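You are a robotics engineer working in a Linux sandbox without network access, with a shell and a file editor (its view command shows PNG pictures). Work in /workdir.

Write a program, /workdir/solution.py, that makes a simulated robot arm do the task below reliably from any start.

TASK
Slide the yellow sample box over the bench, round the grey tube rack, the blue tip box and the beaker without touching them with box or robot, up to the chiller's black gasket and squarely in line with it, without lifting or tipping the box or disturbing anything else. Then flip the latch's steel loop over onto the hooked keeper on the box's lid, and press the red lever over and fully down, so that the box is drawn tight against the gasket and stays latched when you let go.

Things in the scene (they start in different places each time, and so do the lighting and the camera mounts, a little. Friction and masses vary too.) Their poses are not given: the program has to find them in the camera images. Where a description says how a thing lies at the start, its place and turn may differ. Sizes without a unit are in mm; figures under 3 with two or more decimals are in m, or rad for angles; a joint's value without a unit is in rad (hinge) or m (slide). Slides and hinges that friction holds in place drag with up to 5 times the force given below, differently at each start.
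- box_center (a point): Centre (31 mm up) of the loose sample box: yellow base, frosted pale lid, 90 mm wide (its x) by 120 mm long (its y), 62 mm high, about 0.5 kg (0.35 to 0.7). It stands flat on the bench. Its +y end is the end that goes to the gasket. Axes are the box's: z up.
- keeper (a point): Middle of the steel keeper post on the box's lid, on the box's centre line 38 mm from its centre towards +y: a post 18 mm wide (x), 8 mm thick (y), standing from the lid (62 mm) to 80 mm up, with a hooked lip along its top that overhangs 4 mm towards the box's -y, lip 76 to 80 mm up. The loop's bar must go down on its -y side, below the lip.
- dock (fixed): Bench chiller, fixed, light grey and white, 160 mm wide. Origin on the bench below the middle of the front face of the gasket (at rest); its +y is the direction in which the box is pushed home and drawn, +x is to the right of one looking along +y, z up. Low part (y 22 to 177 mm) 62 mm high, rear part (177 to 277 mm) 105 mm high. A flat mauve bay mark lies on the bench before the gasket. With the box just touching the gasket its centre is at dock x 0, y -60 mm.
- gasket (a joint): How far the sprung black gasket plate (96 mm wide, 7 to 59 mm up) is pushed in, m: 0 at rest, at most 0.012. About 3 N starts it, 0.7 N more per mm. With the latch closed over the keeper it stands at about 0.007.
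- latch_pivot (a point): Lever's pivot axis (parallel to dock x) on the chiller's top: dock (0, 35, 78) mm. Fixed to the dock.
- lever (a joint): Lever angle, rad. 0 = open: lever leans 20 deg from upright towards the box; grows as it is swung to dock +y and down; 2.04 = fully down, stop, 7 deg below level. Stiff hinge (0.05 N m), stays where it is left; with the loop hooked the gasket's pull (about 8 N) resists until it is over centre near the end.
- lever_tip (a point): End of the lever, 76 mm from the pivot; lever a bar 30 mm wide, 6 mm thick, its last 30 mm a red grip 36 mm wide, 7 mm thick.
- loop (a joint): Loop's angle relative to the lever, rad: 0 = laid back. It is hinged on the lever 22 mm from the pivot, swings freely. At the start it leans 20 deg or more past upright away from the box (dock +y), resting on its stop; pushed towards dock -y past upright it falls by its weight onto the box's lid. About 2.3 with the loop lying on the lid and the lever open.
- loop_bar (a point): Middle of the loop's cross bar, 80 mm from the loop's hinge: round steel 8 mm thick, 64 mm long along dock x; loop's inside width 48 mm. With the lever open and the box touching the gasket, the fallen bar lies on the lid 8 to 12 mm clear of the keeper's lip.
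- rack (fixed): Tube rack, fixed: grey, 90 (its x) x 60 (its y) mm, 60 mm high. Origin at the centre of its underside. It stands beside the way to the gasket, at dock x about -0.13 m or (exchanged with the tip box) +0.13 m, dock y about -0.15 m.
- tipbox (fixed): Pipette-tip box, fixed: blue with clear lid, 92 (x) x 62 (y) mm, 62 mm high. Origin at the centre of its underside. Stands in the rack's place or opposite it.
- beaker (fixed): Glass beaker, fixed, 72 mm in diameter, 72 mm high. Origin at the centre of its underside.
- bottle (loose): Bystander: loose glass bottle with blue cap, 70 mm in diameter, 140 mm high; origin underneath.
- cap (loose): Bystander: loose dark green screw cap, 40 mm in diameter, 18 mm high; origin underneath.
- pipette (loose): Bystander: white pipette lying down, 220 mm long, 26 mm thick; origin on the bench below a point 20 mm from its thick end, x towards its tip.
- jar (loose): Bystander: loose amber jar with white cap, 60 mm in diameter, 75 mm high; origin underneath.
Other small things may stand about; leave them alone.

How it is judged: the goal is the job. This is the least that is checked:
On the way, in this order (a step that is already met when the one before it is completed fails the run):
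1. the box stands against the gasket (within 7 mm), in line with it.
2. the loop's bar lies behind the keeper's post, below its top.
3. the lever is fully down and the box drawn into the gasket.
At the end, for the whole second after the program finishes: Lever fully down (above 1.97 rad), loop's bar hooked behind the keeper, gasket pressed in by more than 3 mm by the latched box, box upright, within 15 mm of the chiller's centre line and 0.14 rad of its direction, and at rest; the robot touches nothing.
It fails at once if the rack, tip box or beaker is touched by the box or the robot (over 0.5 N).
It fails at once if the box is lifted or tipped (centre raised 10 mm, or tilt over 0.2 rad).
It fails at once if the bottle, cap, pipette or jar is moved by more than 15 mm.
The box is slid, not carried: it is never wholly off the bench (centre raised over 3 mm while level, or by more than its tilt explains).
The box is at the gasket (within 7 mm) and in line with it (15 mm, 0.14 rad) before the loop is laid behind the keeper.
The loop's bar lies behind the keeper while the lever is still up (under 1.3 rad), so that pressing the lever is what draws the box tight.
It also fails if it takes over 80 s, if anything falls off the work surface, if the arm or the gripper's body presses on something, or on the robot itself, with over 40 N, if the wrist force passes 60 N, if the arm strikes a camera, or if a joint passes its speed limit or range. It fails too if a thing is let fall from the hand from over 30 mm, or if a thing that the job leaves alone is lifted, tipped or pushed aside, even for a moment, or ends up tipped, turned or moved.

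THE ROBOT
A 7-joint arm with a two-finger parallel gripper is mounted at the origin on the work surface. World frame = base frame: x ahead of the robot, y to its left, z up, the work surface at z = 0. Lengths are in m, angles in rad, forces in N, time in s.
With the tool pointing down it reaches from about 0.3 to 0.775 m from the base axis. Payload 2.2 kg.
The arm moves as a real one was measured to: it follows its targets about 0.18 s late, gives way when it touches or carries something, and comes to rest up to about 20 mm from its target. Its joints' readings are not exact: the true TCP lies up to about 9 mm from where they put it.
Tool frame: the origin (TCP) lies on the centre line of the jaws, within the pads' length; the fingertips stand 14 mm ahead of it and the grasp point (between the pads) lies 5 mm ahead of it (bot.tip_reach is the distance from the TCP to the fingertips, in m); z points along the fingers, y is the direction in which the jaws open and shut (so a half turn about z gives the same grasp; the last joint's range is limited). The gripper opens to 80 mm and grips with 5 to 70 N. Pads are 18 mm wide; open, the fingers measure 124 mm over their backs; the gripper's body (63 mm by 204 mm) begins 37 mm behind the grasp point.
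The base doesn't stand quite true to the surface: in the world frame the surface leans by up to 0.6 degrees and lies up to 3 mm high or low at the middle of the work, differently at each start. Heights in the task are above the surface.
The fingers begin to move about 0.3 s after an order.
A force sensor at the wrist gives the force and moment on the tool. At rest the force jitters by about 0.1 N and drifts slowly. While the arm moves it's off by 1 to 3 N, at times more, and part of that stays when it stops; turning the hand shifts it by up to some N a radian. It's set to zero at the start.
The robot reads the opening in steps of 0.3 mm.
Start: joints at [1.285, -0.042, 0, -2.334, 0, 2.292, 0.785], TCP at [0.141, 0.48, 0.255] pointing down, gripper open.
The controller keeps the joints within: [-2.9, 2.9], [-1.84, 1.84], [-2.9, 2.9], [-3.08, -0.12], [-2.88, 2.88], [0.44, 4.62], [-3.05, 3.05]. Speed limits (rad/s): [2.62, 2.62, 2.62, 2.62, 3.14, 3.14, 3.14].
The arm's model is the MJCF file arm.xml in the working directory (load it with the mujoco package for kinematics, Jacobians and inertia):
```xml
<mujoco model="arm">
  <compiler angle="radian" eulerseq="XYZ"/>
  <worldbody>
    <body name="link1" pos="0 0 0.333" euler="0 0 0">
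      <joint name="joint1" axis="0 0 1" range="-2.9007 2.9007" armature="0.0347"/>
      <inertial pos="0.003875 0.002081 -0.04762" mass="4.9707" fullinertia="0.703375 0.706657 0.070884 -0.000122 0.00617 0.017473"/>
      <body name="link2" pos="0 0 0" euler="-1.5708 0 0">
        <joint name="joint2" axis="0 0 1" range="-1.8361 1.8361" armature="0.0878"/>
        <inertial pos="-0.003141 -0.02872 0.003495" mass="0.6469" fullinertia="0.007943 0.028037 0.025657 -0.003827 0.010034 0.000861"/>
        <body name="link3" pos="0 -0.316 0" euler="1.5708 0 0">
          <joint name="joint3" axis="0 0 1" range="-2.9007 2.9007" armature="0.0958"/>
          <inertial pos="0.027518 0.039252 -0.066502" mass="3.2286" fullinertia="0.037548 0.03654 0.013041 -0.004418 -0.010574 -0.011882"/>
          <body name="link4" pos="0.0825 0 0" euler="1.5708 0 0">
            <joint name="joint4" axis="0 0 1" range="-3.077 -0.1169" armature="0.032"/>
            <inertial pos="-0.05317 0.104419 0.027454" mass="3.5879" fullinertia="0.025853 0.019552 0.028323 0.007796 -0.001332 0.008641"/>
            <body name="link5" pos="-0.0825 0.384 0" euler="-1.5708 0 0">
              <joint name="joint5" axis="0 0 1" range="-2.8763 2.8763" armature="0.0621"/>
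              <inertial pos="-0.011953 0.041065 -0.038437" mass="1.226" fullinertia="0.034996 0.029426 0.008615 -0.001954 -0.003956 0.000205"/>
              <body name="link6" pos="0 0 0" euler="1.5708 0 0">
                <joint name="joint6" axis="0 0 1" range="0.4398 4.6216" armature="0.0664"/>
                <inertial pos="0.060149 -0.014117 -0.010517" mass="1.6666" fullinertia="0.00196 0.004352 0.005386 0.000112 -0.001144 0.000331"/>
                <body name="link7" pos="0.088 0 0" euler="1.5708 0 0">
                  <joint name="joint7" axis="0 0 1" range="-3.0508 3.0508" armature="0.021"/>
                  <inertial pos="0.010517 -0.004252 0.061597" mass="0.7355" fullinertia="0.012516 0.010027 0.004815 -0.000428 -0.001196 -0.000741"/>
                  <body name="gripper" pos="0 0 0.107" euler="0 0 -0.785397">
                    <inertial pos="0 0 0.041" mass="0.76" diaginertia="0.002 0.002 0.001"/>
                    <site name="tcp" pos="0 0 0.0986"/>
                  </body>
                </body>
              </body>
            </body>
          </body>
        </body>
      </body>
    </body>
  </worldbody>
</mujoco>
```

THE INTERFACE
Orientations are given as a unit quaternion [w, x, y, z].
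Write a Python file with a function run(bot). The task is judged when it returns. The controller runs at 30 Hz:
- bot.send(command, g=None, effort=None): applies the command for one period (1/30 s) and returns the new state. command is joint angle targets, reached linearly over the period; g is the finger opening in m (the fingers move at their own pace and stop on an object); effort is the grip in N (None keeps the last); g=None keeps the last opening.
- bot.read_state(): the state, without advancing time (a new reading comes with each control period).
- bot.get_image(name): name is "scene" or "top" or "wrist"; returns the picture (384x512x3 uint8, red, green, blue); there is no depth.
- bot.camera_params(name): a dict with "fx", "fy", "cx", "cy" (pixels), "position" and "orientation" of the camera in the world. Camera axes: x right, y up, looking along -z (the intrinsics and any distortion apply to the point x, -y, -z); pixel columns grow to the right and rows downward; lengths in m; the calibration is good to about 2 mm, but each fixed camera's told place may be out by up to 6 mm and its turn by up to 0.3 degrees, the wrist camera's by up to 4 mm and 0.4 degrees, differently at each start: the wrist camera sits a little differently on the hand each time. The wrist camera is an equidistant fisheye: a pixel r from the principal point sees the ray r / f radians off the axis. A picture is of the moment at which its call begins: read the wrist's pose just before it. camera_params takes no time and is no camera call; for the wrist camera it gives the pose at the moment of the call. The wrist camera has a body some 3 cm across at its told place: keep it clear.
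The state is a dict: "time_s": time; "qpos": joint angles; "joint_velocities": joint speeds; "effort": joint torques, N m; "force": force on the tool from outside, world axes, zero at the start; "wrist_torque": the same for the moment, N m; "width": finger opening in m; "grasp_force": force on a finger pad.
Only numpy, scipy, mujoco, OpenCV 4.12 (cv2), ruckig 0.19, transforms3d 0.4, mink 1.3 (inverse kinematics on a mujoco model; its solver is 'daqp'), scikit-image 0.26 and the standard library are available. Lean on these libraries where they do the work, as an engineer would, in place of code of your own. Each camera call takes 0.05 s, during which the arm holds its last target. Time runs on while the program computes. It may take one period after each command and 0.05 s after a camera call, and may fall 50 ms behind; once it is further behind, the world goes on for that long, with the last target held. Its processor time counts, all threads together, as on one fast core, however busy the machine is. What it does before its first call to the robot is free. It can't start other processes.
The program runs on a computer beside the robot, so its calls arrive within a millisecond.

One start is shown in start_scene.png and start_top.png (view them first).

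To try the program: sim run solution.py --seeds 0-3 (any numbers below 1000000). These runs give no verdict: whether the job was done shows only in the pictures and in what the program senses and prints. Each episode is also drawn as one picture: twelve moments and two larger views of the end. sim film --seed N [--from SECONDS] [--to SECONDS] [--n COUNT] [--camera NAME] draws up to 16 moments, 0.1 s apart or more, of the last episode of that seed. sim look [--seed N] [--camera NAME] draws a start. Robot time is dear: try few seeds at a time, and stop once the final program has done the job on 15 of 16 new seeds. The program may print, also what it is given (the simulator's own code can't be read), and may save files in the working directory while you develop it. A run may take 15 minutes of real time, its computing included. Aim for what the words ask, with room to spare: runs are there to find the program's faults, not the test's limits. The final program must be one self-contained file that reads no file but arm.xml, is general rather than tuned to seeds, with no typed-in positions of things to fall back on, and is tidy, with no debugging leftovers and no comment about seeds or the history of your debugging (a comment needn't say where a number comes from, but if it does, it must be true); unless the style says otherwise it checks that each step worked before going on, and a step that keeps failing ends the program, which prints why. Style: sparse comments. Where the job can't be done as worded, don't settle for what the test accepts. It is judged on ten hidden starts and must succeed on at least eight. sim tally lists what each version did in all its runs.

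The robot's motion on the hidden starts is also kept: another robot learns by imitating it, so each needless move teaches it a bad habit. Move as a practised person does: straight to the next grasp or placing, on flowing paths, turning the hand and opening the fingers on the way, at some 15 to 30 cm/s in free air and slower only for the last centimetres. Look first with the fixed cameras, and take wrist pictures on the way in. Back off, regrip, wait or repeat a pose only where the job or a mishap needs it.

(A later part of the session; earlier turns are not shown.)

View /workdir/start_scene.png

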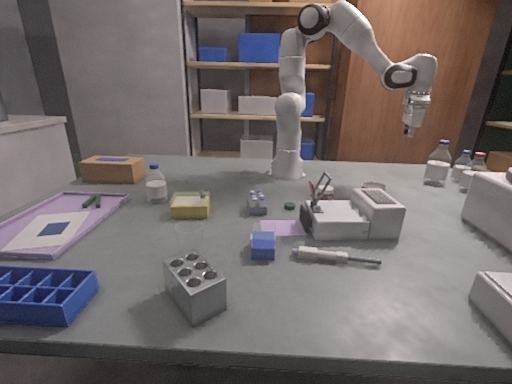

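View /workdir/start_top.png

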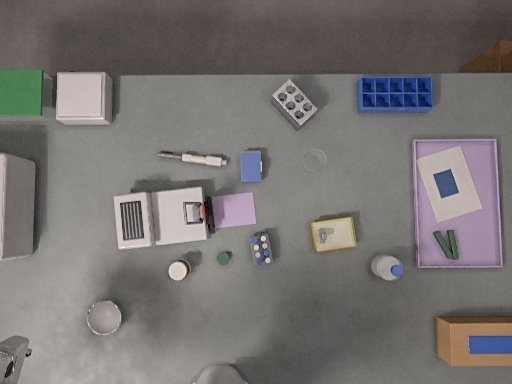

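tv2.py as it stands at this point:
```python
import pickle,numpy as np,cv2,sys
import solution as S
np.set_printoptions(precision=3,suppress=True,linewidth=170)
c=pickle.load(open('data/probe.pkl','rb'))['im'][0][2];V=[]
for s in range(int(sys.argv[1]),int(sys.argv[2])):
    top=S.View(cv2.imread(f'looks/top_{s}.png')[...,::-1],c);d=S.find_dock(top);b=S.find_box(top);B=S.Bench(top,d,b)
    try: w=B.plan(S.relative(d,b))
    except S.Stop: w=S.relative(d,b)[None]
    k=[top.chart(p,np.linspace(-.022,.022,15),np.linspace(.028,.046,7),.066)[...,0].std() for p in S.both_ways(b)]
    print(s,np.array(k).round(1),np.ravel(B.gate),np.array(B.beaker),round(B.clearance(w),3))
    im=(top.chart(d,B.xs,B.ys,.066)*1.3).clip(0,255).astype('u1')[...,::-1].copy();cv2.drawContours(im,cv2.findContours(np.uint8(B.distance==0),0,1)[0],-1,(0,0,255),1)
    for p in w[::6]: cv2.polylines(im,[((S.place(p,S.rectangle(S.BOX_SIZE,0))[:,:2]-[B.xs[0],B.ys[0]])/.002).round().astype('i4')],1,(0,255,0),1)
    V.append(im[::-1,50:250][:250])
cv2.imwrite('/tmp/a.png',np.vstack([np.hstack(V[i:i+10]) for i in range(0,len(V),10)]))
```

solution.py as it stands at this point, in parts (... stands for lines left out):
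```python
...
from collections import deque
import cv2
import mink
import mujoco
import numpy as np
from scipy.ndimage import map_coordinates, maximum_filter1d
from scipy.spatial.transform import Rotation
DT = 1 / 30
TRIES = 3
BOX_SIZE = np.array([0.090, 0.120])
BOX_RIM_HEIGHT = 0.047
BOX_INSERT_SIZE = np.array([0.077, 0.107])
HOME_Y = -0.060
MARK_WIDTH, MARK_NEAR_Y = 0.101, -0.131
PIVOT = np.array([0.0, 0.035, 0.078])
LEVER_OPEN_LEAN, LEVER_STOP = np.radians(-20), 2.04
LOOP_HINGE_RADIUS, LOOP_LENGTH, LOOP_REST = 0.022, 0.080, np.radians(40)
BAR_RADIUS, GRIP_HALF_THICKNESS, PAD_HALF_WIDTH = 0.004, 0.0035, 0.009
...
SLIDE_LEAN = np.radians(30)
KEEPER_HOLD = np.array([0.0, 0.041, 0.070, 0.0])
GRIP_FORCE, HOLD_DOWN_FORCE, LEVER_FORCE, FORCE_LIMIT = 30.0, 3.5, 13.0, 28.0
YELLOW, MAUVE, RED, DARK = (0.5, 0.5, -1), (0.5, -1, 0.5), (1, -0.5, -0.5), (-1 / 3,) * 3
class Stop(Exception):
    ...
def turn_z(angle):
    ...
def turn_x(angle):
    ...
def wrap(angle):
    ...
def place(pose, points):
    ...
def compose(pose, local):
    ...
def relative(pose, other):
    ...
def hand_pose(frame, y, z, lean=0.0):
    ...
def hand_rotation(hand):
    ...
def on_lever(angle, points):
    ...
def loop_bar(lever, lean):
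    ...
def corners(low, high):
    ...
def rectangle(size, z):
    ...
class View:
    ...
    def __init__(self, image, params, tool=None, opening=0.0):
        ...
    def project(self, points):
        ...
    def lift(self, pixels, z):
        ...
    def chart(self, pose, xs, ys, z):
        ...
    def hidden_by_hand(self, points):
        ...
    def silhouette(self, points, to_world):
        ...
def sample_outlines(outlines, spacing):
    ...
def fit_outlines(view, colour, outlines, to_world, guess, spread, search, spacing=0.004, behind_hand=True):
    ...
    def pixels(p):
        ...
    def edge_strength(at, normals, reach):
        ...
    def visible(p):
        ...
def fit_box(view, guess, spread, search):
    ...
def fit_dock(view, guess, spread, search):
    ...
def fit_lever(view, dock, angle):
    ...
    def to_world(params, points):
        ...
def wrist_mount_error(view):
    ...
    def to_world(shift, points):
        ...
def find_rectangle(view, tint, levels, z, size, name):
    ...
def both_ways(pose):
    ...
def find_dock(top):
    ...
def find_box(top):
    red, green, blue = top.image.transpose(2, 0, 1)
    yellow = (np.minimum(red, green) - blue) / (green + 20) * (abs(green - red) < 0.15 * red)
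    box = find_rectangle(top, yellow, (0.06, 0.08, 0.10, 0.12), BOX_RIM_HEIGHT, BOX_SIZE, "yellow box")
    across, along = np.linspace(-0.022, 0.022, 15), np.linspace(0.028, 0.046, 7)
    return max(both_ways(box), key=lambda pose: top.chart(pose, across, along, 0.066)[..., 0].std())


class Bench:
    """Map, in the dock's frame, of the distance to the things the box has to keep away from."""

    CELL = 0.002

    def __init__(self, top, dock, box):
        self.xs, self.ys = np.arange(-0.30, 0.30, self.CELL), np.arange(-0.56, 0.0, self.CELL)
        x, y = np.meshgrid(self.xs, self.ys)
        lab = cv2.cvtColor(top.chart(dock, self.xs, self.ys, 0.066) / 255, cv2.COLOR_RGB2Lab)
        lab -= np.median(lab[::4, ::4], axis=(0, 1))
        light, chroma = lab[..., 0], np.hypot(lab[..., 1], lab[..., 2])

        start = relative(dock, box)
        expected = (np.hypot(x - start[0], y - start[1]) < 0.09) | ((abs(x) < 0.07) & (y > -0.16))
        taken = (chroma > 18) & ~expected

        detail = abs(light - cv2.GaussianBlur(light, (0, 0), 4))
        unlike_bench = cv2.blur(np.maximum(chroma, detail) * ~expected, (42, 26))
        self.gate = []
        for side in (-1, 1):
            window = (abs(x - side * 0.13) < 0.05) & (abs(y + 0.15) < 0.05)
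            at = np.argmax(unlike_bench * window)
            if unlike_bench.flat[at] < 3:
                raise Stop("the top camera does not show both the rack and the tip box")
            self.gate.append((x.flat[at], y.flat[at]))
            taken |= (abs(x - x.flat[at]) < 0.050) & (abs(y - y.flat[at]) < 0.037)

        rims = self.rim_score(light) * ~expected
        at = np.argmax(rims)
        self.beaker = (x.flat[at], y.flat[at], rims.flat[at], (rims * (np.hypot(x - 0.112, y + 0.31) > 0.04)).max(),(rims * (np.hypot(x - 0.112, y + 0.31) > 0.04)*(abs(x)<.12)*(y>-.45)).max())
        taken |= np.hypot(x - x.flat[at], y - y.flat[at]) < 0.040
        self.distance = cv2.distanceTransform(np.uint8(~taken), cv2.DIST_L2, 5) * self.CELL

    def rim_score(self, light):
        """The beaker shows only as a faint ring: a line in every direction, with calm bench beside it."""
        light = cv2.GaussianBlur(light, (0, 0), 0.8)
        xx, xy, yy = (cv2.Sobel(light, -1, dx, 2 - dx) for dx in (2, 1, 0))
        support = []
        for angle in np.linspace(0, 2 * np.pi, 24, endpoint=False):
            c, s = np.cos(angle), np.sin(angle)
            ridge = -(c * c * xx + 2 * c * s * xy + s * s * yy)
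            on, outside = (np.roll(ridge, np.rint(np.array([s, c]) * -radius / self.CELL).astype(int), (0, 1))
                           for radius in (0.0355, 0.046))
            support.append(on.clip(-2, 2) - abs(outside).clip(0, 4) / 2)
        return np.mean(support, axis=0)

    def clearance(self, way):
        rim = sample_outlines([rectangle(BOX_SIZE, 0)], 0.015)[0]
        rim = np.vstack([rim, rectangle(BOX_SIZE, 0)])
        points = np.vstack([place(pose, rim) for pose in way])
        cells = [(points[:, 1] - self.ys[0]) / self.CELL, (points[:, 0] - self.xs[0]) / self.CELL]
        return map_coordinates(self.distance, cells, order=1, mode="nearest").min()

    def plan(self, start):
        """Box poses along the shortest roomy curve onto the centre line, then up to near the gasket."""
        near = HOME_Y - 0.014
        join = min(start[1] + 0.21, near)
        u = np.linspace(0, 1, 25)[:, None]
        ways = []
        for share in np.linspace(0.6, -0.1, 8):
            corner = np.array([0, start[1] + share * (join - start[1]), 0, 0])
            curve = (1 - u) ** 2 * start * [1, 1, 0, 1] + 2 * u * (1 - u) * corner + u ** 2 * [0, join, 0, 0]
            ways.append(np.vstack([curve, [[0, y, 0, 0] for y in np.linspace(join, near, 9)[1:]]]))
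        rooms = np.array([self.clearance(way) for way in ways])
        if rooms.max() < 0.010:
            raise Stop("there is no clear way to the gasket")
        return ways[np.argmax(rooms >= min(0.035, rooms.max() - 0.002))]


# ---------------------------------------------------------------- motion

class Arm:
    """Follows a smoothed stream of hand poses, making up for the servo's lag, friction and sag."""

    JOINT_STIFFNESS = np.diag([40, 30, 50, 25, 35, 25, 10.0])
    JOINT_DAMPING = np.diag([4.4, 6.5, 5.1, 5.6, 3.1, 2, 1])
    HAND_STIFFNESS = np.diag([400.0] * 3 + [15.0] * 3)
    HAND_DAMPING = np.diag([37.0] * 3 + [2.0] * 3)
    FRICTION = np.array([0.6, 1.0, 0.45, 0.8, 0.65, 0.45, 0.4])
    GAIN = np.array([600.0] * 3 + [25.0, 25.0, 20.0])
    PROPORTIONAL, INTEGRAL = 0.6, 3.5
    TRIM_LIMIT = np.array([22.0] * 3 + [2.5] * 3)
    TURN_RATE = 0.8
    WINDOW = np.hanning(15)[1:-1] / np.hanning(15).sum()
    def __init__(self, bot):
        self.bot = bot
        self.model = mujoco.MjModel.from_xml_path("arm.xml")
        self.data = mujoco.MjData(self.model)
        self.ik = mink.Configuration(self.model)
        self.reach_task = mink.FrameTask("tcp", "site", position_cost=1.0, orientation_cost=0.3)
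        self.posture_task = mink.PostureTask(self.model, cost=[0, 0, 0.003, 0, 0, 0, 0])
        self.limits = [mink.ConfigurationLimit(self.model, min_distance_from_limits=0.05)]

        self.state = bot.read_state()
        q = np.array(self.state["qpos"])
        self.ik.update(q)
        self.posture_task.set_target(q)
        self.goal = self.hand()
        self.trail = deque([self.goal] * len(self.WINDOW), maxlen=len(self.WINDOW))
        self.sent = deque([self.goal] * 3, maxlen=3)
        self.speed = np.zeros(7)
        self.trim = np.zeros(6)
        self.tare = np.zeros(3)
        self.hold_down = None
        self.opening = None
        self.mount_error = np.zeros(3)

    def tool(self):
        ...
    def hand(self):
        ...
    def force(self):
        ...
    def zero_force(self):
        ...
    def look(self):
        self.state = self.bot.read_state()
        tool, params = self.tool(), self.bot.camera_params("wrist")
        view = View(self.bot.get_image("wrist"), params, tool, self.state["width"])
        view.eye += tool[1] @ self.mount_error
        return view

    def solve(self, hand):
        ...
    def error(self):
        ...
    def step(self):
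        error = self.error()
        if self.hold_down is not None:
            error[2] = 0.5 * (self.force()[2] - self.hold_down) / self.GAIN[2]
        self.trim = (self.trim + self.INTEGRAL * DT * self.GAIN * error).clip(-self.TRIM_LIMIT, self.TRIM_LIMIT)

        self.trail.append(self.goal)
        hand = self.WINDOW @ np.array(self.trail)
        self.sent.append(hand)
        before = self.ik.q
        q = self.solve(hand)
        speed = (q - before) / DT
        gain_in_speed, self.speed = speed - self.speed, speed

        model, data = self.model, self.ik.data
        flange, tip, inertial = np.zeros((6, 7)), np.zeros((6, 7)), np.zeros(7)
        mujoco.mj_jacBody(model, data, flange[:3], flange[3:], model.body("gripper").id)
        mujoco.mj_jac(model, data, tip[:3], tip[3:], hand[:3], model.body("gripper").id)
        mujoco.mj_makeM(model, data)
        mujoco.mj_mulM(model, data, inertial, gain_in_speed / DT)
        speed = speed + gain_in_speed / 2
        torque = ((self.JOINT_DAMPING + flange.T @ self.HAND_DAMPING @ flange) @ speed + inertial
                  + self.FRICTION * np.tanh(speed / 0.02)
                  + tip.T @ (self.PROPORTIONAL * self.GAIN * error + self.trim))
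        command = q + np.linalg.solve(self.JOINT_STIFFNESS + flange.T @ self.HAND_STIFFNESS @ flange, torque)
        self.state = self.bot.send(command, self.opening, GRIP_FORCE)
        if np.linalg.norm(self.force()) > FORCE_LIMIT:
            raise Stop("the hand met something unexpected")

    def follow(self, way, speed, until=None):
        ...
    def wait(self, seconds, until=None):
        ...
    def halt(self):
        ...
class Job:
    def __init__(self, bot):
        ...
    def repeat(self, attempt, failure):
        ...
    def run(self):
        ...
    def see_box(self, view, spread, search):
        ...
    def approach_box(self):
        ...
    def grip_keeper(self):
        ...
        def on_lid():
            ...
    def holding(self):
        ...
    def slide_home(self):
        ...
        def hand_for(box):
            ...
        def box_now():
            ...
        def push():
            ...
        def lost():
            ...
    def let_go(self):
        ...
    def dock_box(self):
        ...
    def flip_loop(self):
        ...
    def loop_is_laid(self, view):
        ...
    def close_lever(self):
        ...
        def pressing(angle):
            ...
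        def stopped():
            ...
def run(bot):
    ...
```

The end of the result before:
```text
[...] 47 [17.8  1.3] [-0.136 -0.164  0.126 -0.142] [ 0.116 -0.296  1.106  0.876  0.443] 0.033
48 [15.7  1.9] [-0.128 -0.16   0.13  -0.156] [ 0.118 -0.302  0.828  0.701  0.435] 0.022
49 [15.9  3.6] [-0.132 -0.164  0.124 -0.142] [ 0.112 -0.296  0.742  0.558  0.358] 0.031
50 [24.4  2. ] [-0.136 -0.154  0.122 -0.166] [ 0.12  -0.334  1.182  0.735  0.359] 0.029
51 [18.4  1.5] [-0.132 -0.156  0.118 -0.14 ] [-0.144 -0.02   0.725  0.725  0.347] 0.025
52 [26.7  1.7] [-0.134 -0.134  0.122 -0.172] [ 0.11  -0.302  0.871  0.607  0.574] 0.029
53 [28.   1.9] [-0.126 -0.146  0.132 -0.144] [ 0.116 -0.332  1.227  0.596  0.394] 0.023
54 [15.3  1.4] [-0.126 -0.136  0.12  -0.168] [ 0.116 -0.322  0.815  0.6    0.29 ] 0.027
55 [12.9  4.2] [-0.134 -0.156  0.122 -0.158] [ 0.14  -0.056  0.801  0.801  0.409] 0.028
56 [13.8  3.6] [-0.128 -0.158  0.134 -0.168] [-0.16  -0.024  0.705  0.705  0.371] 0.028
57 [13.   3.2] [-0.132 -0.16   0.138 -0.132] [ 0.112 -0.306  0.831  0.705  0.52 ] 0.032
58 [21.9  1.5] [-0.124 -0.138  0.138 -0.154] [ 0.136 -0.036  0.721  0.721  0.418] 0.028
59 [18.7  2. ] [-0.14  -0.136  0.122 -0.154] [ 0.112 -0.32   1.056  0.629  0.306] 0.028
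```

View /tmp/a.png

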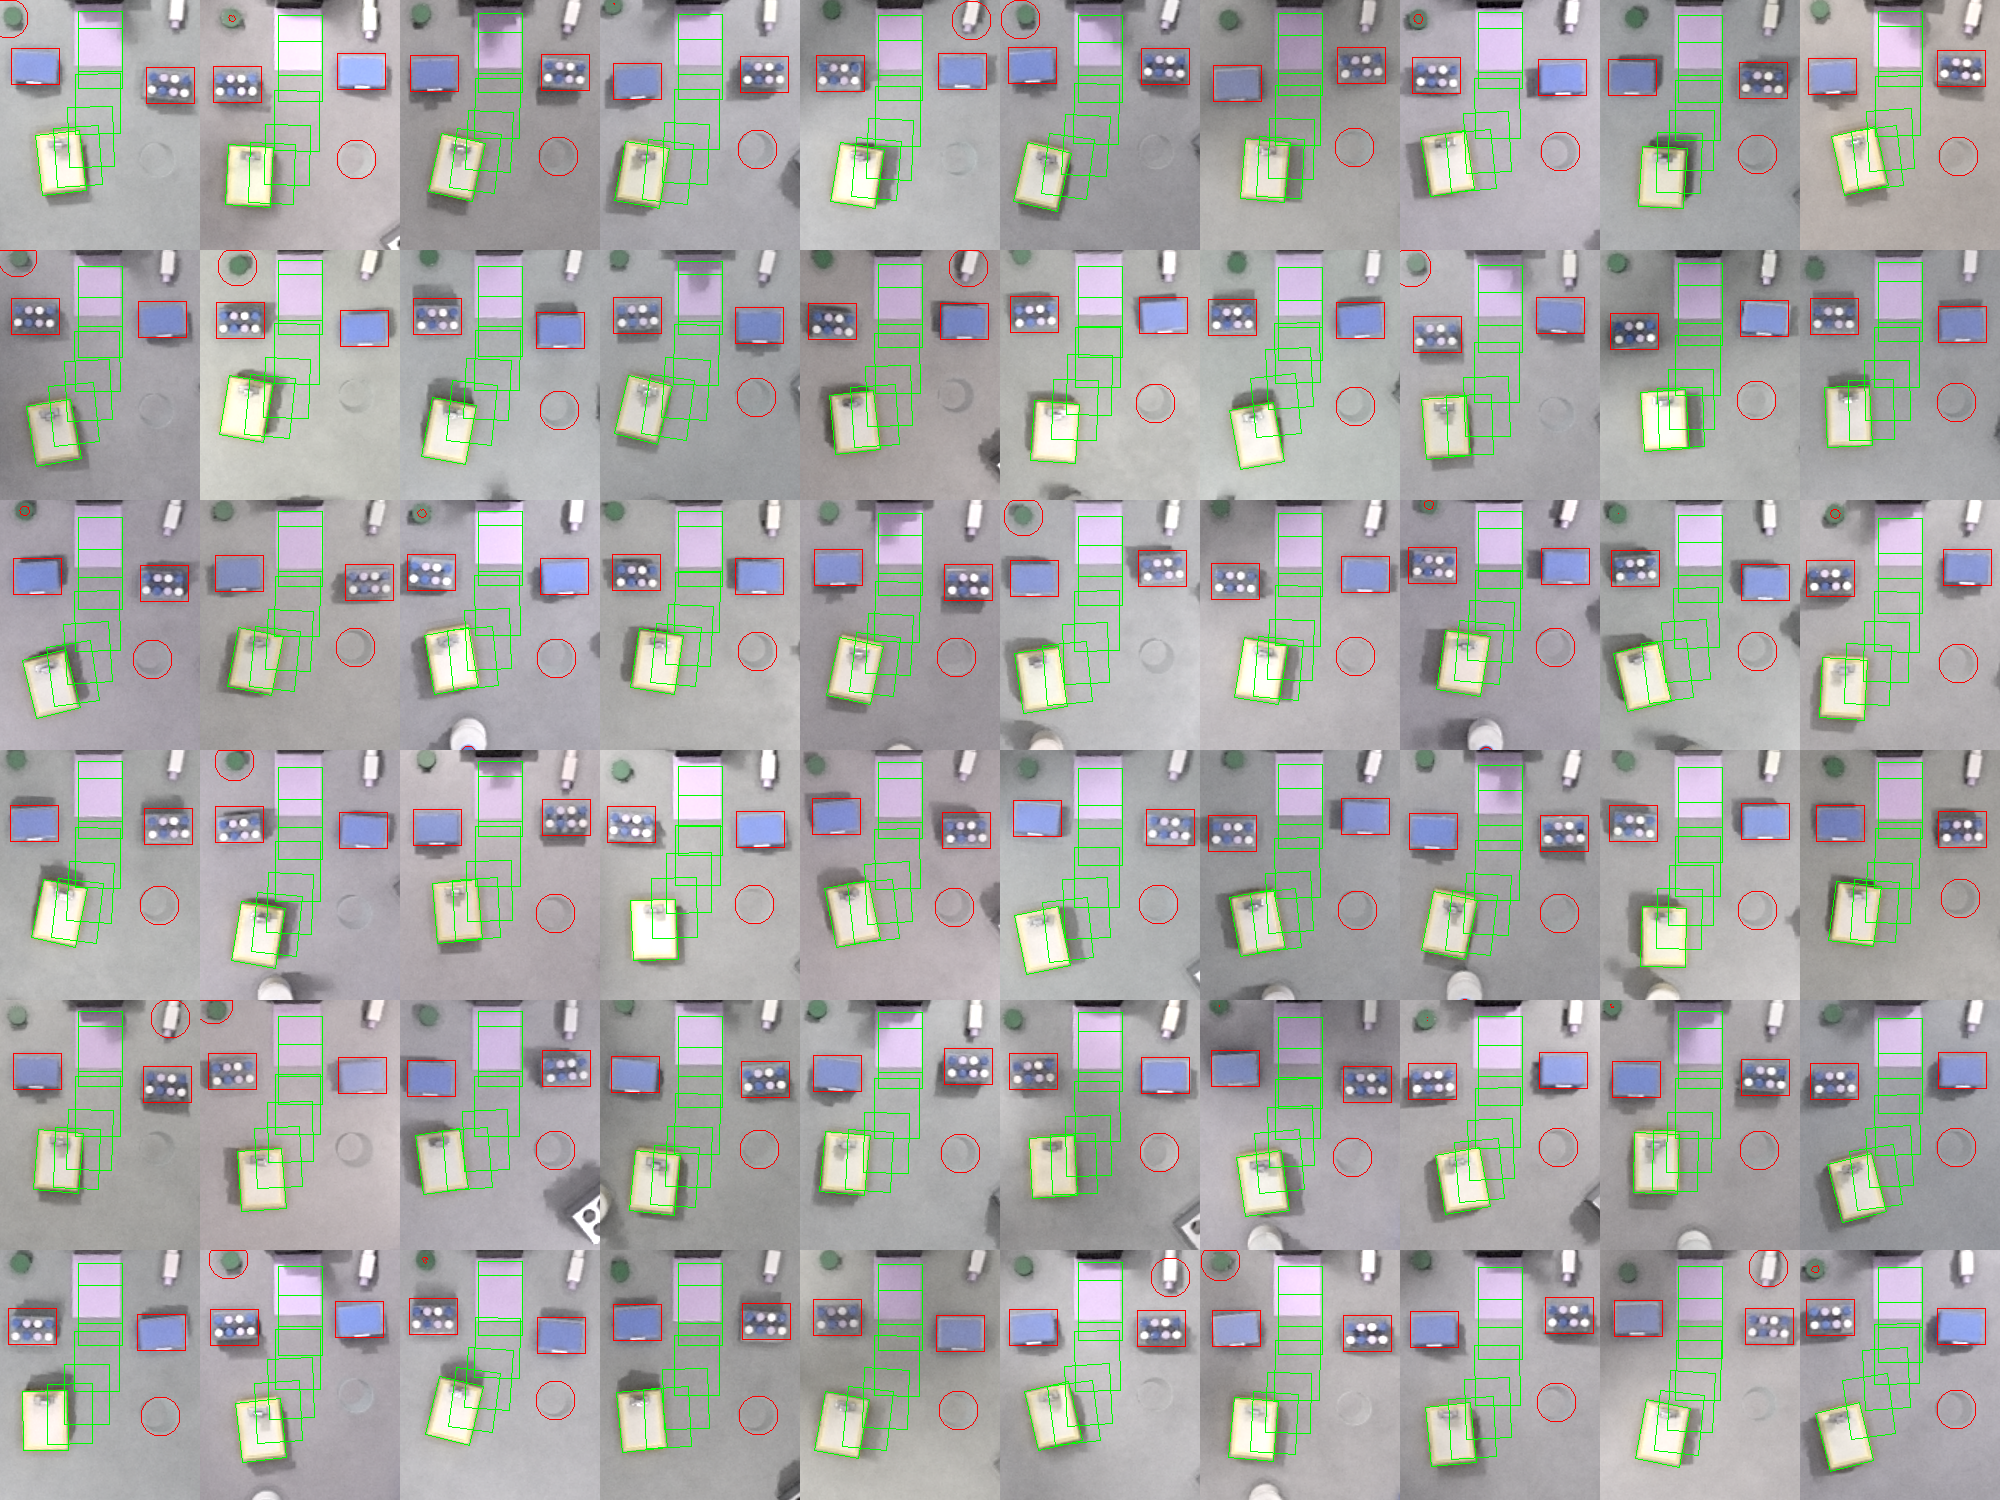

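```bash
cd /workdir; python - <<'E'
s=open('solution.py').read()
s=s.replace("rims = self.rim_score(light) * ~expected","see_through = cv2.dilate(detail, cv2.getStructuringElement(cv2.MORPH_ELLIPSE, (29, 29))) < 7\n        rims = self.rim_score(light) * (see_through & ~expected)")
a=s.index("        near = HOME_Y - 0.014");b=s.index("        rooms = np")
s=s[:a]+'''        near = HOME_Y - 0.014
        u = np.linspace(0, 1, 25)[:, None]
        ways = []
        for length, share in [(0.22, 0.5), (0.20, 0.4), (0.18, 0.3), (0.16, 0.2), (0.14, 0.1), (0.12, 0), (0.09, -0.1)]:
            join = min(start[1] + length, near)
            corner = np.array([0, start[1] + share * (join - start[1]), 0, 0])
            curve = (1 - u) ** 2 * start * [1, 1, 0, 1] + 2 * u * (1 - u) * corner + u ** 2 * [0, join, 0, 0]
            ways.append(np.vstack([curve, [[0, y, 0, 0] for y in np.linspace(join, near, 13)[1:]]]))
'''+s[b:]
s=s.replace("min(0.035, rooms.max() - 0.002)","min(0.030, rooms.max() - 0.002)")
open('solution.py','w').write(s)
E
python tv2.py 0 60 | cut -d']' -f3- | paste - -
```

```text
 [ 0.116 -0.32   0.556  0.355  0.355] 0.034	 [ 0.112 -0.32   1.005  0.414  0.414] 0.029
 [ 0.116 -0.314  0.719  0.45   0.328] 0.031	 [ 0.114 -0.3    0.769  0.564  0.564] 0.031
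 [ 0.116 -0.32   0.767  0.355  0.355] 0.026	 [ 0.112 -0.304  0.514  0.354  0.326] 0.031
 [ 0.108 -0.296  0.921  0.391  0.344] 0.026	 [ 0.12  -0.304  1.157  0.59   0.335] 0.03
 [ 0.112 -0.308  0.695  0.366  0.301] 0.033	 [ 0.116 -0.314  0.574  0.409  0.409] 0.029
 [ 0.108 -0.32   0.442  0.426  0.426] 0.031	 [ 0.076 -0.518  0.444  0.444  0.352] 0.027
 [ 0.118 -0.322  0.762  0.359  0.326] 0.027	 [ 0.112 -0.296  0.661  0.474  0.285] 0.023
 [ 0.114 -0.292  0.684  0.35   0.3  ] 0.031	 [ 0.11  -0.308  0.713  0.519  0.327] 0.033
 [ 0.11  -0.314  0.928  0.347  0.289] 0.027	 [ 0.116 -0.33   0.531  0.408  0.344] 0.027
 [ 0.112 -0.302  0.974  0.368  0.299] 0.029	 [ 0.112 -0.306  1.049  0.345  0.332] 0.031
 [ 0.104 -0.32   1.192  0.393  0.393] 0.025	 [ 0.11  -0.296  0.88   0.514  0.38 ] 0.026
 [ 0.112 -0.318  1.228  0.521  0.277] 0.035	 [ 0.114 -0.304  0.972  0.372  0.332] 0.024
 [ 0.112 -0.316  1.025  0.439  0.346] 0.03	 [ 0.116 -0.316  0.761  0.403  0.31 ] 0.031
 [ 0.11  -0.314  0.643  0.363  0.332] 0.027	 [ 0.11  -0.296  0.819  0.472  0.247] 0.034
 [ 0.114 -0.304  1.314  0.372  0.342] 0.034	 [ 0.116 -0.328  0.895  0.744  0.744] 0.033
 [ 0.118 -0.312  1.097  0.437  0.36 ] 0.034	 [ 0.142 -0.544  0.599  0.599  0.312] 0.028
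 [ 0.11  -0.328  0.802  0.38   0.38 ] 0.028	 [ 0.108 -0.31   1.221  0.48   0.283] 0.027
 [ 0.108 -0.316  0.984  0.562  0.401] 0.03	 [ 0.116 -0.31   1.047  0.463  0.349] 0.031
 [ 0.114 -0.322  0.79   0.456  0.319] 0.034	 [ 0.118 -0.328  0.771  0.405  0.322] 0.031
 [ 0.114 -0.322  1.032  0.535  0.535] 0.034	 [ 0.12  -0.298  1.138  0.476  0.427] 0.027
 [ 0.118 -0.296  0.627  0.548  0.408] 0.031	 [ 0.114 -0.302  0.818  0.473  0.287] 0.031
 [ 0.11  -0.302  0.995  0.408  0.408] 0.029	 [ 0.118 -0.3    1.318  0.489  0.336] 0.031
 [ 0.12  -0.308  0.96   0.514  0.514] 0.03	 [ 0.118 -0.306  1.398  0.401  0.318] 0.032
 [ 0.104 -0.316  0.795  0.687  0.32 ] 0.028	 [ 0.116 -0.296  1.106  0.443  0.443] 0.032
 [ 0.118 -0.302  0.828  0.701  0.296] 0.034	 [ 0.112 -0.296  0.742  0.461  0.261] 0.03
 [ 0.12  -0.334  1.182  0.431  0.309] 0.029	 [ 0.11  -0.292  0.524  0.371  0.31 ] 0.025
 [ 0.11  -0.302  0.871  0.438  0.305] 0.029	 [ 0.116 -0.332  1.227  0.404  0.242] 0.032
 [ 0.116 -0.322  0.815  0.385  0.29 ] 0.025	 [ 0.108 -0.29   0.633  0.413  0.321] 0.026
 [ 0.106 -0.316  0.625  0.401  0.371] 0.025	 [ 0.112 -0.306  0.831  0.413  0.392] 0.03
 [ 0.116 -0.308  0.547  0.39   0.378] 0.031	 [ 0.112 -0.32   1.056  0.468  0.233] 0.029
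```

```bash
cd /workdir; cat > ts.py <<'E'
import numpy as np,solution as S,localsim,time,sys
np.set_printoptions(precision=1,suppress=True,linewidth=170)
def trial(fs=1,delay=.06,verbose=False,**kw):
    b=localsim.Bot(fs,delay);a=S.Arm(b)
    for k,v in kw.items(): setattr(a,k,v)
    E=[];st=a.step;out=[]
    def step(): st();E.append(a.error()*1e3)
    a.step=step;box=np.array([.5,-.28,0,.2]);dock=np.array([.6,.05,0,-.05]);hp=S.hand_pose;Ln=S.SLIDE_LEAN
    def mark(n):
        e=np.array(E);out.append([np.linalg.norm(e[:,:3],axis=1).max(),np.linalg.norm(e[-1,:3]),np.linalg.norm(e[:,3:],axis=1).max(),np.linalg.norm(e[-1,3:])])
        if verbose:print(n,round(b.d.time,2),'max',abs(e).max(0),'end',e[-1])
        E.clear()
    a.follow([hp(box,.095,.185,Ln/3)],.3);mark('fly');b.get_image(0)
    a.follow([hp(box,.046,.12,Ln)],.2);a.follow([hp(box,.041,.098,Ln)],.11);mark('down');b.get_image(0)
    a.follow([hp(box,.041,.07,Ln)],.06);a.wait(.5);mark('grasp');a.wait(.4);mark('wait')
    a.follow([hp(dock,-.25,.07,Ln),hp(dock,-.033,.07,Ln)],.14);mark('slide');a.follow([hp(dock,-.022,.07,Ln)],.05);a.follow([hp(dock,-.012,.07,Ln)],.025);mark('home');a.wait(.5);mark('wait')
    a.follow([hp(dock,-.015,.155,Ln),hp(dock,0,.195,Ln/2),hp(dock,.065,.2),hp(dock,.09,.19)],.18);mark('over');a.follow([hp(dock,.088,.16),hp(dock,.02,.167),hp(dock,-.017,.167),hp(dock,-.015,.137)],.11);a.wait(.15);mark('flip')
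    a.follow([hp(dock,.026+.066*np.sin(t),.08+.066*np.cos(t)) for t in np.linspace(-.2,1.6,16)],.09);a.wait(.5);mark('press')
    C=np.array([c for c,_ in b.log]);V=np.array([r['joint_velocities'] for _,r in b.log])
    if verbose: print('cmd speed',abs(np.diff(C,axis=0)).max(0)*30,'speed',abs(V).max(0),'q',a.ik.q)
    return np.array(out)
if __name__=='__main__':
  t=time.time();trial(verbose=True);print(time.time()-t)
  for kw in [{},dict(PROPORTIONAL=.3),dict(PROPORTIONAL=1.),dict(INTEGRAL=2.),dict(INTEGRAL=6.),dict(PROPORTIONAL=1.,INTEGRAL=6.)]:
    for fs,dl in ((1,.06),(.6,.08),(1.4,.05)):
        o=trial(fs,dl,**kw);print(kw,fs,dl,o[:,0],o[2,1].round(1),o[:,2].round(0),o[2,3].round(0))
E
OMP_NUM_THREADS=1 python ts.py
```

```text
fly 2.5 max [2.9 1.3 5.  5.7 4.9 2.5] end [ 0.1  0.1 -0.8  1.3  2.6  0.3]
down 3.18 max [ 6.5 13.5  3.3 15.6 15.1  8.9] end [ 5.4  8.3 -1.9  6.2  1.   8. ]
grasp 4.2 max [ 7.9  9.4  9.2 25.7 12.7 12.5] end [-3.7 -1.6 -0.3  4.6 12.6 -7.8]
wait 4.6 max [ 3.8  2.   1.5  8.1 13.9  7.3] end [ 0.4  0.5 -0.3  1.9  5.  -3.3]
slide 6.9 max [3.1 2.2 1.3 4.8 7.  3.8] end [-0.4 -0.4 -0.2 -1.3 -1.1 -1.2]
home 7.53 max [0.8 1.  0.8 4.8 1.3 3.8] end [-0.7  0.6  0.5 -4.8 -0.5 -3.8]
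wait 8.03 max [0.7 1.7 0.7 6.  1.5 7.3] end [-0.5  1.7  0.7 -3.  -1.5 -5.1]
over 9.33 max [1.7 3.7 3.7 5.5 2.7 8.4] end [1.3 1.6 0.6 5.2 1.5 2.7]
flip 10.97 max [1.4 3.6 1.1 4.7 5.7 7.3] end [ 0.4  0.5  0.2  0.  -0.1  1. ]
press 13.1 max [2.4 1.  1.9 3.2 6.2 5.3] end [ 0.6  0.4 -0.8 -2.7  0.6 -3.6]
cmd speed [0.8 1.1 0.4 1.5 1.1 1.  1.2] speed [0.8 0.8 0.3 0.8 1.1 0.7 1.2] q [ 0.2  0.6  0.  -1.9 -0.   2.5 -0.5]
0.5361461639404297
{} 1 0.06 [ 5.3 15.  11.7  4.1  3.1  1.3  1.9  3.8  3.7  2.5] 4.0 [ 6. 22. 27. 17.  8.  6.  9.  8.  8.  7.] 15.0
{} 0.6 0.08 [ 6.6 15.  16.6  8.8  6.5  2.2  1.3  4.   5.8  5.5] 8.5 [ 6. 19. 27. 17. 15.  4.  5. 11. 10. 13.] 12.0
{} 1.4 0.05 [ 5.3 14.6 11.8  3.4  5.2  1.6  1.9  4.3  6.6  3.5] 3.6 [11. 21. 24. 14. 12. 12. 12. 16. 16. 14.] 14.0
{'PROPORTIONAL': 0.3} 1 0.06 [ 5.7 14.7 12.2  1.9  2.1  1.5  1.4  4.4  3.   2.5] 2.4 [ 7. 18. 16. 10. 10.  6. 10. 10.  8.  7.] 5.0
{'PROPORTIONAL': 0.3} 0.6 0.08 [ 6.8 15.5 13.9  4.7  4.5  1.5  1.1  3.6  4.3  4.5] 5.9 [ 7. 13. 17.  8.  7.  4.  5. 10.  8.  9.] 10.0
{'PROPORTIONAL': 0.3} 1.4 0.05 [ 5.8 13.9 11.5  1.9  5.3  1.5  1.9  4.5  6.6  3.3] 1.9 [14. 18. 14. 11. 14. 12. 13. 18. 17. 15.] 9.0
{'PROPORTIONAL': 1.0} 1 0.06 [  5.   18.2  23.   18.7  17.5  19.6  20.8  22.2  50.2 188.6] 18.9 [ 11.  23.  49.  27.  31.  38.  33.  41.  58. 199.] 21.0
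{'PROPORTIONAL': 1.0} 0.6 0.08 [ 12.7  30.5  38.3  37.9  98.1 143.4 222.1 423.4 612.7 817.1] 17.3 [  32.   84.  122.  108.  171.  236.  317.  755.  901. 1198.] 18.0
{'PROPORTIONAL': 1.0} 1.4 0.05 [ 5.  15.2 18.7  8.6  4.9  2.   2.4  5.1 10.   9.4] 9.7 [12. 22. 39. 16. 11. 10. 12. 15. 19. 16.] 18.0
{'INTEGRAL': 2.0} 1 0.06 [ 5.4 15.3  9.9  1.6  2.7  1.4  1.7  3.5  3.2  2.3] 1.9 [ 5. 17. 27.  8.  7.  6. 10.  7.  8.  7.] 8.0
{'INTEGRAL': 2.0} 0.6 0.08 [ 6.6 15.3 13.   3.5  2.7  1.6  1.8  3.3  4.2  4.5] 2.6 [ 5. 15. 27. 10.  7.  4.  6.  9.  8.  7.] 9.0
{'INTEGRAL': 2.0} 1.4 0.05 [ 5.5 15.1 10.6  2.1  4.8  2.4  2.5  4.2  6.7  3.5] 2.3 [10. 16. 23.  8.  9. 13. 15. 14. 18. 15.] 8.0
{'INTEGRAL': 6.0} 1 0.06 [  5.2  18.5  21.4  21.2  37.5  50.   58.3 108.2 120.4 128.1] 19.5 [ 12.  29.  36.  42.  50.  69.  81. 149. 190. 145.] 36.0
{'INTEGRAL': 6.0} 0.6 0.08 [ 10.2  22.8  42.6  60.8 167.3 192.7 210.5 220.  200.  196.7] 42.6 [ 24.  40.  76.  95. 221. 261. 300. 328. 382. 292.] 60.0
{'INTEGRAL': 6.0} 1.4 0.05 [ 5.2 16.7 15.6 12.   7.9  2.5  2.3  8.1 11.1 13.8] 12.5 [14. 32. 38. 37. 22.  7.  9. 14. 20. 26.] 38.0
{'PROPORTIONAL': 1.0, 'INTEGRAL': 6.0} 1 0.06 [ 21.   40.5  53.1  68.3 222.  295.5 319.8 336.5 370.6 441.5] 46.7 [ 46.  74. 102. 107. 329. 493. 554. 547. 528. 623.] 102.0
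{'PROPORTIONAL': 1.0, 'INTEGRAL': 6.0} 0.6 0.08 [ 54.4  91.  134.  147.4 340.8 422.4 482.6 583.1 672.1 840.1] 121.9 [ 136.  297.  379.  459.  643.  754.  817.  967.  883. 1266.] 278.0
{'PROPORTIONAL': 1.0, 'INTEGRAL': 6.0} 1.4 0.05 [ 14.6  34.2  49.7  52.3 111.4 162.2 196.3 232.3 237.6 269. ] 46.4 [ 37.  49.  81.  88. 192. 246. 311. 382. 398. 357.] 66.0
```

```bash
cd /workdir; python - <<'E'
s=open('solution.py').read()
s=s.replace("PROPORTIONAL, INTEGRAL = 0.6, 3.5","PROPORTIONAL, INTEGRAL = 0.25, 2.0")
s=s.replace("        self.mount_error = np.zeros(3)\n","        self.mount_error = np.zeros(3)\n        self.coasted = False\n")
s=s.replace("        view.eye += tool[1] @ self.mount_error\n","        view.eye += tool[1] @ self.mount_error\n        self.coasted = True\n")
s=s.replace('''        error = self.error()
        if self.hold_down is not None:
            error[2] = 0.5 * (self.force()[2] - self.hold_down) / self.GAIN[2]
        self.trim = (self.trim + self.INTEGRAL * DT * self.GAIN * error).clip(-self.TRIM_LIMIT, self.TRIM_LIMIT)

''','''        if not self.coasted:
            error = self.error()
            if self.hold_down is not None:
                error[2] = (self.force()[2] - self.hold_down) / self.GAIN[2]
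            self.pull = self.GAIN * error
            self.trim = (self.trim + self.INTEGRAL * DT * self.pull).clip(-self.TRIM_LIMIT, self.TRIM_LIMIT)

''')
s=s.replace('''        gain_in_speed, self.speed = speed - self.speed, speed
''','''        gain_in_speed, self.speed = speed - self.speed, speed
        if self.coasted:  # the arm ran on through this step while a picture was taken
            self.coasted = False
            return
''')
s=s.replace("self.PROPORTIONAL * self.GAIN * error + self.trim","self.PROPORTIONAL * self.pull + self.trim")
s=s.replace("        self.trim = np.zeros(6)\n","        self.pull, self.trim = np.zeros(6), np.zeros(6)\n")
open('solution.py','w').write(s)
s=open('ts.py').read()
s=s.replace("b.get_image(0)","b.get_image(0);a.state=b.read_state();a.coasted=True").replace("def step(): st();E.append(a.error()*1e3)","def step():\n        c=a.coasted;st()\n        if not c:E.append(a.error()*1e3)")
s=s.replace("[{},dict(PROPORTIONAL=.3),dict(PROPORTIONAL=1.),dict(INTEGRAL=2.),dict(INTEGRAL=6.),dict(PROPORTIONAL=1.,INTEGRAL=6.)]","[{},dict(PROPORTIONAL=0),dict(PROPORTIONAL=.45),dict(INTEGRAL=1.2),dict(INTEGRAL=3.)]")
open('ts.py','w').write(s)
E
OMP_NUM_THREADS=1 python ts.py
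```

```text
fly 2.5 max [2.4 1.6 5.6 4.6 4.9 2.1] end [ 0.2  0.7 -0.3  1.7  2.   0.8]
down 3.15 max [2.7 5.  1.  4.5 3.3 2.1] end [ 2.6  1.1  0.1 -1.1 -2.9  2.1]
grasp 4.13 max [3.4 4.3 4.4 7.1 5.  3.2] end [ 2.  -1.  -0.3  6.2 -3.4 -2. ]
wait 4.53 max [1.8 1.  0.8 7.  3.1 2.3] end [ 1.2 -0.7 -0.8  7.  -1.8 -2.3]
slide 6.83 max [ 2.6  0.9  2.3  7.2 11.6  2.6] end [-0.4  0.4  0.5 -1.9 -0.8 -0.8]
home 7.47 max [1.1 0.9 0.7 5.8 0.9 3.8] end [-1.   0.9  0.5 -5.8 -0.  -3.8]
wait 7.97 max [1.  0.9 0.7 7.3 0.4 8.5] end [-0.7  0.9  0.7 -4.7 -0.4 -7.8]
over 9.27 max [1.5 2.3 3.7 5.1 3.4 7.6] end [ 1.2 -0.9  0.4  4.1  2.5  1.6]
flip 10.9 max [1.5 2.9 1.3 4.1 4.9 7.8] end [ 0.  -0.3 -0.2 -1.5  0.6  1. ]
press 13.03 max [2.1 1.4 1.4 3.8 5.7 5.5] end [ 1.   0.9 -0.8 -3.3  0.7 -3.3]
cmd speed [1.2 1.3 0.4 1.6 1.1 0.9 1.2] speed [0.8 0.8 0.2 0.8 1.1 0.7 1.2] q [ 0.2  0.6  0.  -1.9 -0.   2.5 -0.5]
0.5291538238525391
{} 1 0.06 [5.9 5.3 5.9 2.1 3.2 1.4 1.4 3.8 3.  2.4] 2.2 [ 5.  5.  9.  8. 12.  7. 11.  9.  8.  7.] 7.0
{} 0.6 0.08 [7.  5.9 4.9 2.2 2.6 1.6 1.  2.9 3.2 4. ] 2.5 [ 5.  7. 10.  3.  6.  3.  5.  8.  6.  6.] 4.0
{} 1.4 0.05 [6.  5.3 8.1 3.  5.7 2.4 2.4 4.7 6.7 3.9] 3.1 [13.  8. 12. 11. 19. 15. 17. 16. 20. 16.] 11.0
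{'PROPORTIONAL': 0} 1 0.06 [6.4 5.5 5.5 2.9 4.  1.3 1.3 3.9 3.5 2.7] 2.9 [ 6.  8. 10. 10. 15.  7. 11. 10.  9.  8.] 10.0
{'PROPORTIONAL': 0} 0.6 0.08 [7.3 5.9 3.8 2.4 3.4 1.7 0.6 3.3 3.1 4.1] 2.5 [ 6.  8. 11.  5.  7.  3.  5.  9.  7.  5.] 5.0
{'PROPORTIONAL': 0} 1.4 0.05 [6.7 6.5 8.  3.7 5.9 2.3 2.3 6.4 7.2 4. ] 3.7 [14. 12. 14. 13. 23. 15. 18. 18. 22. 17.] 13.0
{'PROPORTIONAL': 0.45} 1 0.06 [5.6 5.4 6.2 1.7 2.7 1.5 1.6 3.6 2.8 2.3] 1.8 [ 5.  4.  8.  6.  9.  7. 11.  8.  8.  7.] 6.0
{'PROPORTIONAL': 0.45} 0.6 0.08 [6.8 5.7 5.6 1.5 2.7 1.8 1.6 2.9 3.6 4.3] 2.0 [ 5.  7. 11.  4.  5.  3.  6.  9.  7.  7.] 4.0
{'PROPORTIONAL': 0.45} 1.4 0.05 [5.7 5.  8.  2.7 5.5 2.4 2.5 4.2 6.5 3.8] 2.8 [11.  6. 10. 10. 16. 14. 16. 15. 19. 16.] 10.0
{'INTEGRAL': 1.2} 1 0.06 [6.  5.7 5.6 3.  2.9 1.7 1.6 3.4 2.7 2.3] 3.0 [ 6.  4.  8.  7. 10.  7. 11.  9.  9.  8.] 7.0
{'INTEGRAL': 1.2} 0.6 0.08 [7.1 5.7 4.6 1.8 2.4 1.4 1.2 3.  3.  3.8] 2.1 [4. 8. 9. 2. 6. 3. 5. 9. 7. 5.] 3.0
{'INTEGRAL': 1.2} 1.4 0.05 [6.2 5.6 8.1 4.5 5.7 3.3 3.2 4.7 6.6 4.3] 4.5 [12.  7. 13. 12. 17. 15. 18. 16. 22. 15.] 12.0
{'INTEGRAL': 3.0} 1 0.06 [5.8 4.9 6.4 1.5 2.9 1.4 1.3 4.1 3.2 2.5] 1.7 [ 6.  6.  9.  8. 12.  6. 11.  9.  8.  7.] 7.0
{'INTEGRAL': 3.0} 0.6 0.08 [6.9 5.8 5.7 2.7 2.9 1.5 1.  3.4 4.  4.2] 3.2 [ 7.  6. 10.  3.  6.  3.  6.  8.  7.  7.] 4.0
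{'INTEGRAL': 3.0} 1.4 0.05 [5.9 5.8 8.4 1.8 5.5 1.8 2.  4.5 6.8 3.4] 1.9 [14.  8. 12. 10. 18. 13. 15. 17. 18. 15.] 10.0
```

```bash
cd /workdir; cp solution.py /tmp/v1.py; python - <<'E'
s=open('solution.py').read()
s=s.replace("self.sent = deque([self.goal] * 3, maxlen=3)","self.sent = deque([self.goal] * 4, maxlen=4)")
s=s.replace("        self.speed = np.zeros(7)\n","        self.joints = deque([q] * 3, maxlen=3)\n")
s=s.replace('''        before = self.ik.q
        q = self.solve(hand)
        speed = (q - before) / DT
        gain_in_speed, self.speed = speed - self.speed, speed
''','''        self.joints.append(self.solve(hand))
''')
s=s.replace('''        model, data = self.model, self.ik.data
''','''        before, q, after = self.joints
        speed = (after - before) / (2 * DT)
        model, data = self.model, self.ik.data
''')
s=s.replace("gain_in_speed / DT)\n        speed = speed + gain_in_speed / 2\n","(after - 2 * q + before) / DT ** 2)\n")
s=s.replace("PROPORTIONAL, INTEGRAL = 0.25, 2.0","PROPORTIONAL, INTEGRAL = 0.3, 2.0")
open('solution.py','w').write(s)
E
OMP_NUM_THREADS=1 python ts.py | head -15
```

```text
fly 2.5 max [2.  1.5 4.7 4.2 5.5 1.6] end [ 0.2  0.8 -0.2  1.6  2.3  0.7]
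down 3.15 max [2.  5.  1.1 3.2 3.1 2.2] end [ 2.   0.6 -1.   0.3 -1.4  1.7]
grasp 4.13 max [2.7 2.9 2.7 6.9 3.8 2.4] end [ 1.9 -1.2 -1.2  6.5 -3.7 -1.5]
wait 4.53 max [1.9 1.2 1.3 6.8 3.7 1.5] end [ 1.7 -1.1 -1.3  6.8 -3.2 -1.5]
slide 6.83 max [ 2.6  1.3  2.2  7.2 11.8  1.6] end [-0.4  0.3  0.5 -2.1 -0.7 -0.9]
home 7.47 max [1.1 0.5 0.7 5.9 0.7 4.8] end [-1.  -0.1  0.5 -5.9 -0.  -4.8]
wait 7.97 max [1.  0.6 0.7 6.8 0.4 8. ] end [-0.7  0.6  0.7 -5.2 -0.4 -8. ]
over 9.27 max [1.3 0.9 1.5 5.  2.9 8.3] end [ 1.2 -0.6 -0.   3.2  1.   1.6]
flip 10.9 max [2.1 1.5 1.4 2.8 5.4 6.9] end [ 0.  -0.3  0.1 -1.6  0.5  2.7]
press 13.03 max [1.8 0.8 1.7 4.2 7.1 5.4] end [ 1.1  0.8 -0.9 -3.5  0.4 -3.5]
cmd speed [1.2 1.3 0.4 1.6 1.1 0.9 1.2] speed [0.8 0.8 0.2 0.7 1.1 0.7 1.2] q [ 0.2  0.6  0.  -1.9 -0.   2.5 -0.5]
0.5946207046508789
{} 1 0.06 [4.9 5.3 3.8 2.5 3.  1.3 1.2 1.6 2.6 2. ] 2.5 [ 6.  4.  8.  8. 12.  8. 10. 10.  7.  9.] 8.0
{} 0.6 0.08 [5.5 5.8 3.1 1.5 2.5 1.2 0.6 2.1 2.3 2.1] 1.5 [4. 9. 8. 3. 5. 3. 4. 8. 7. 4.] 3.0
{} 1.4 0.05 [5.1 4.9 6.2 3.7 6.2 2.3 2.3 4.2 6.7 4.1] 3.6 [13.  6. 11. 11. 18. 15. 16. 16. 19. 14.] 11.0
```

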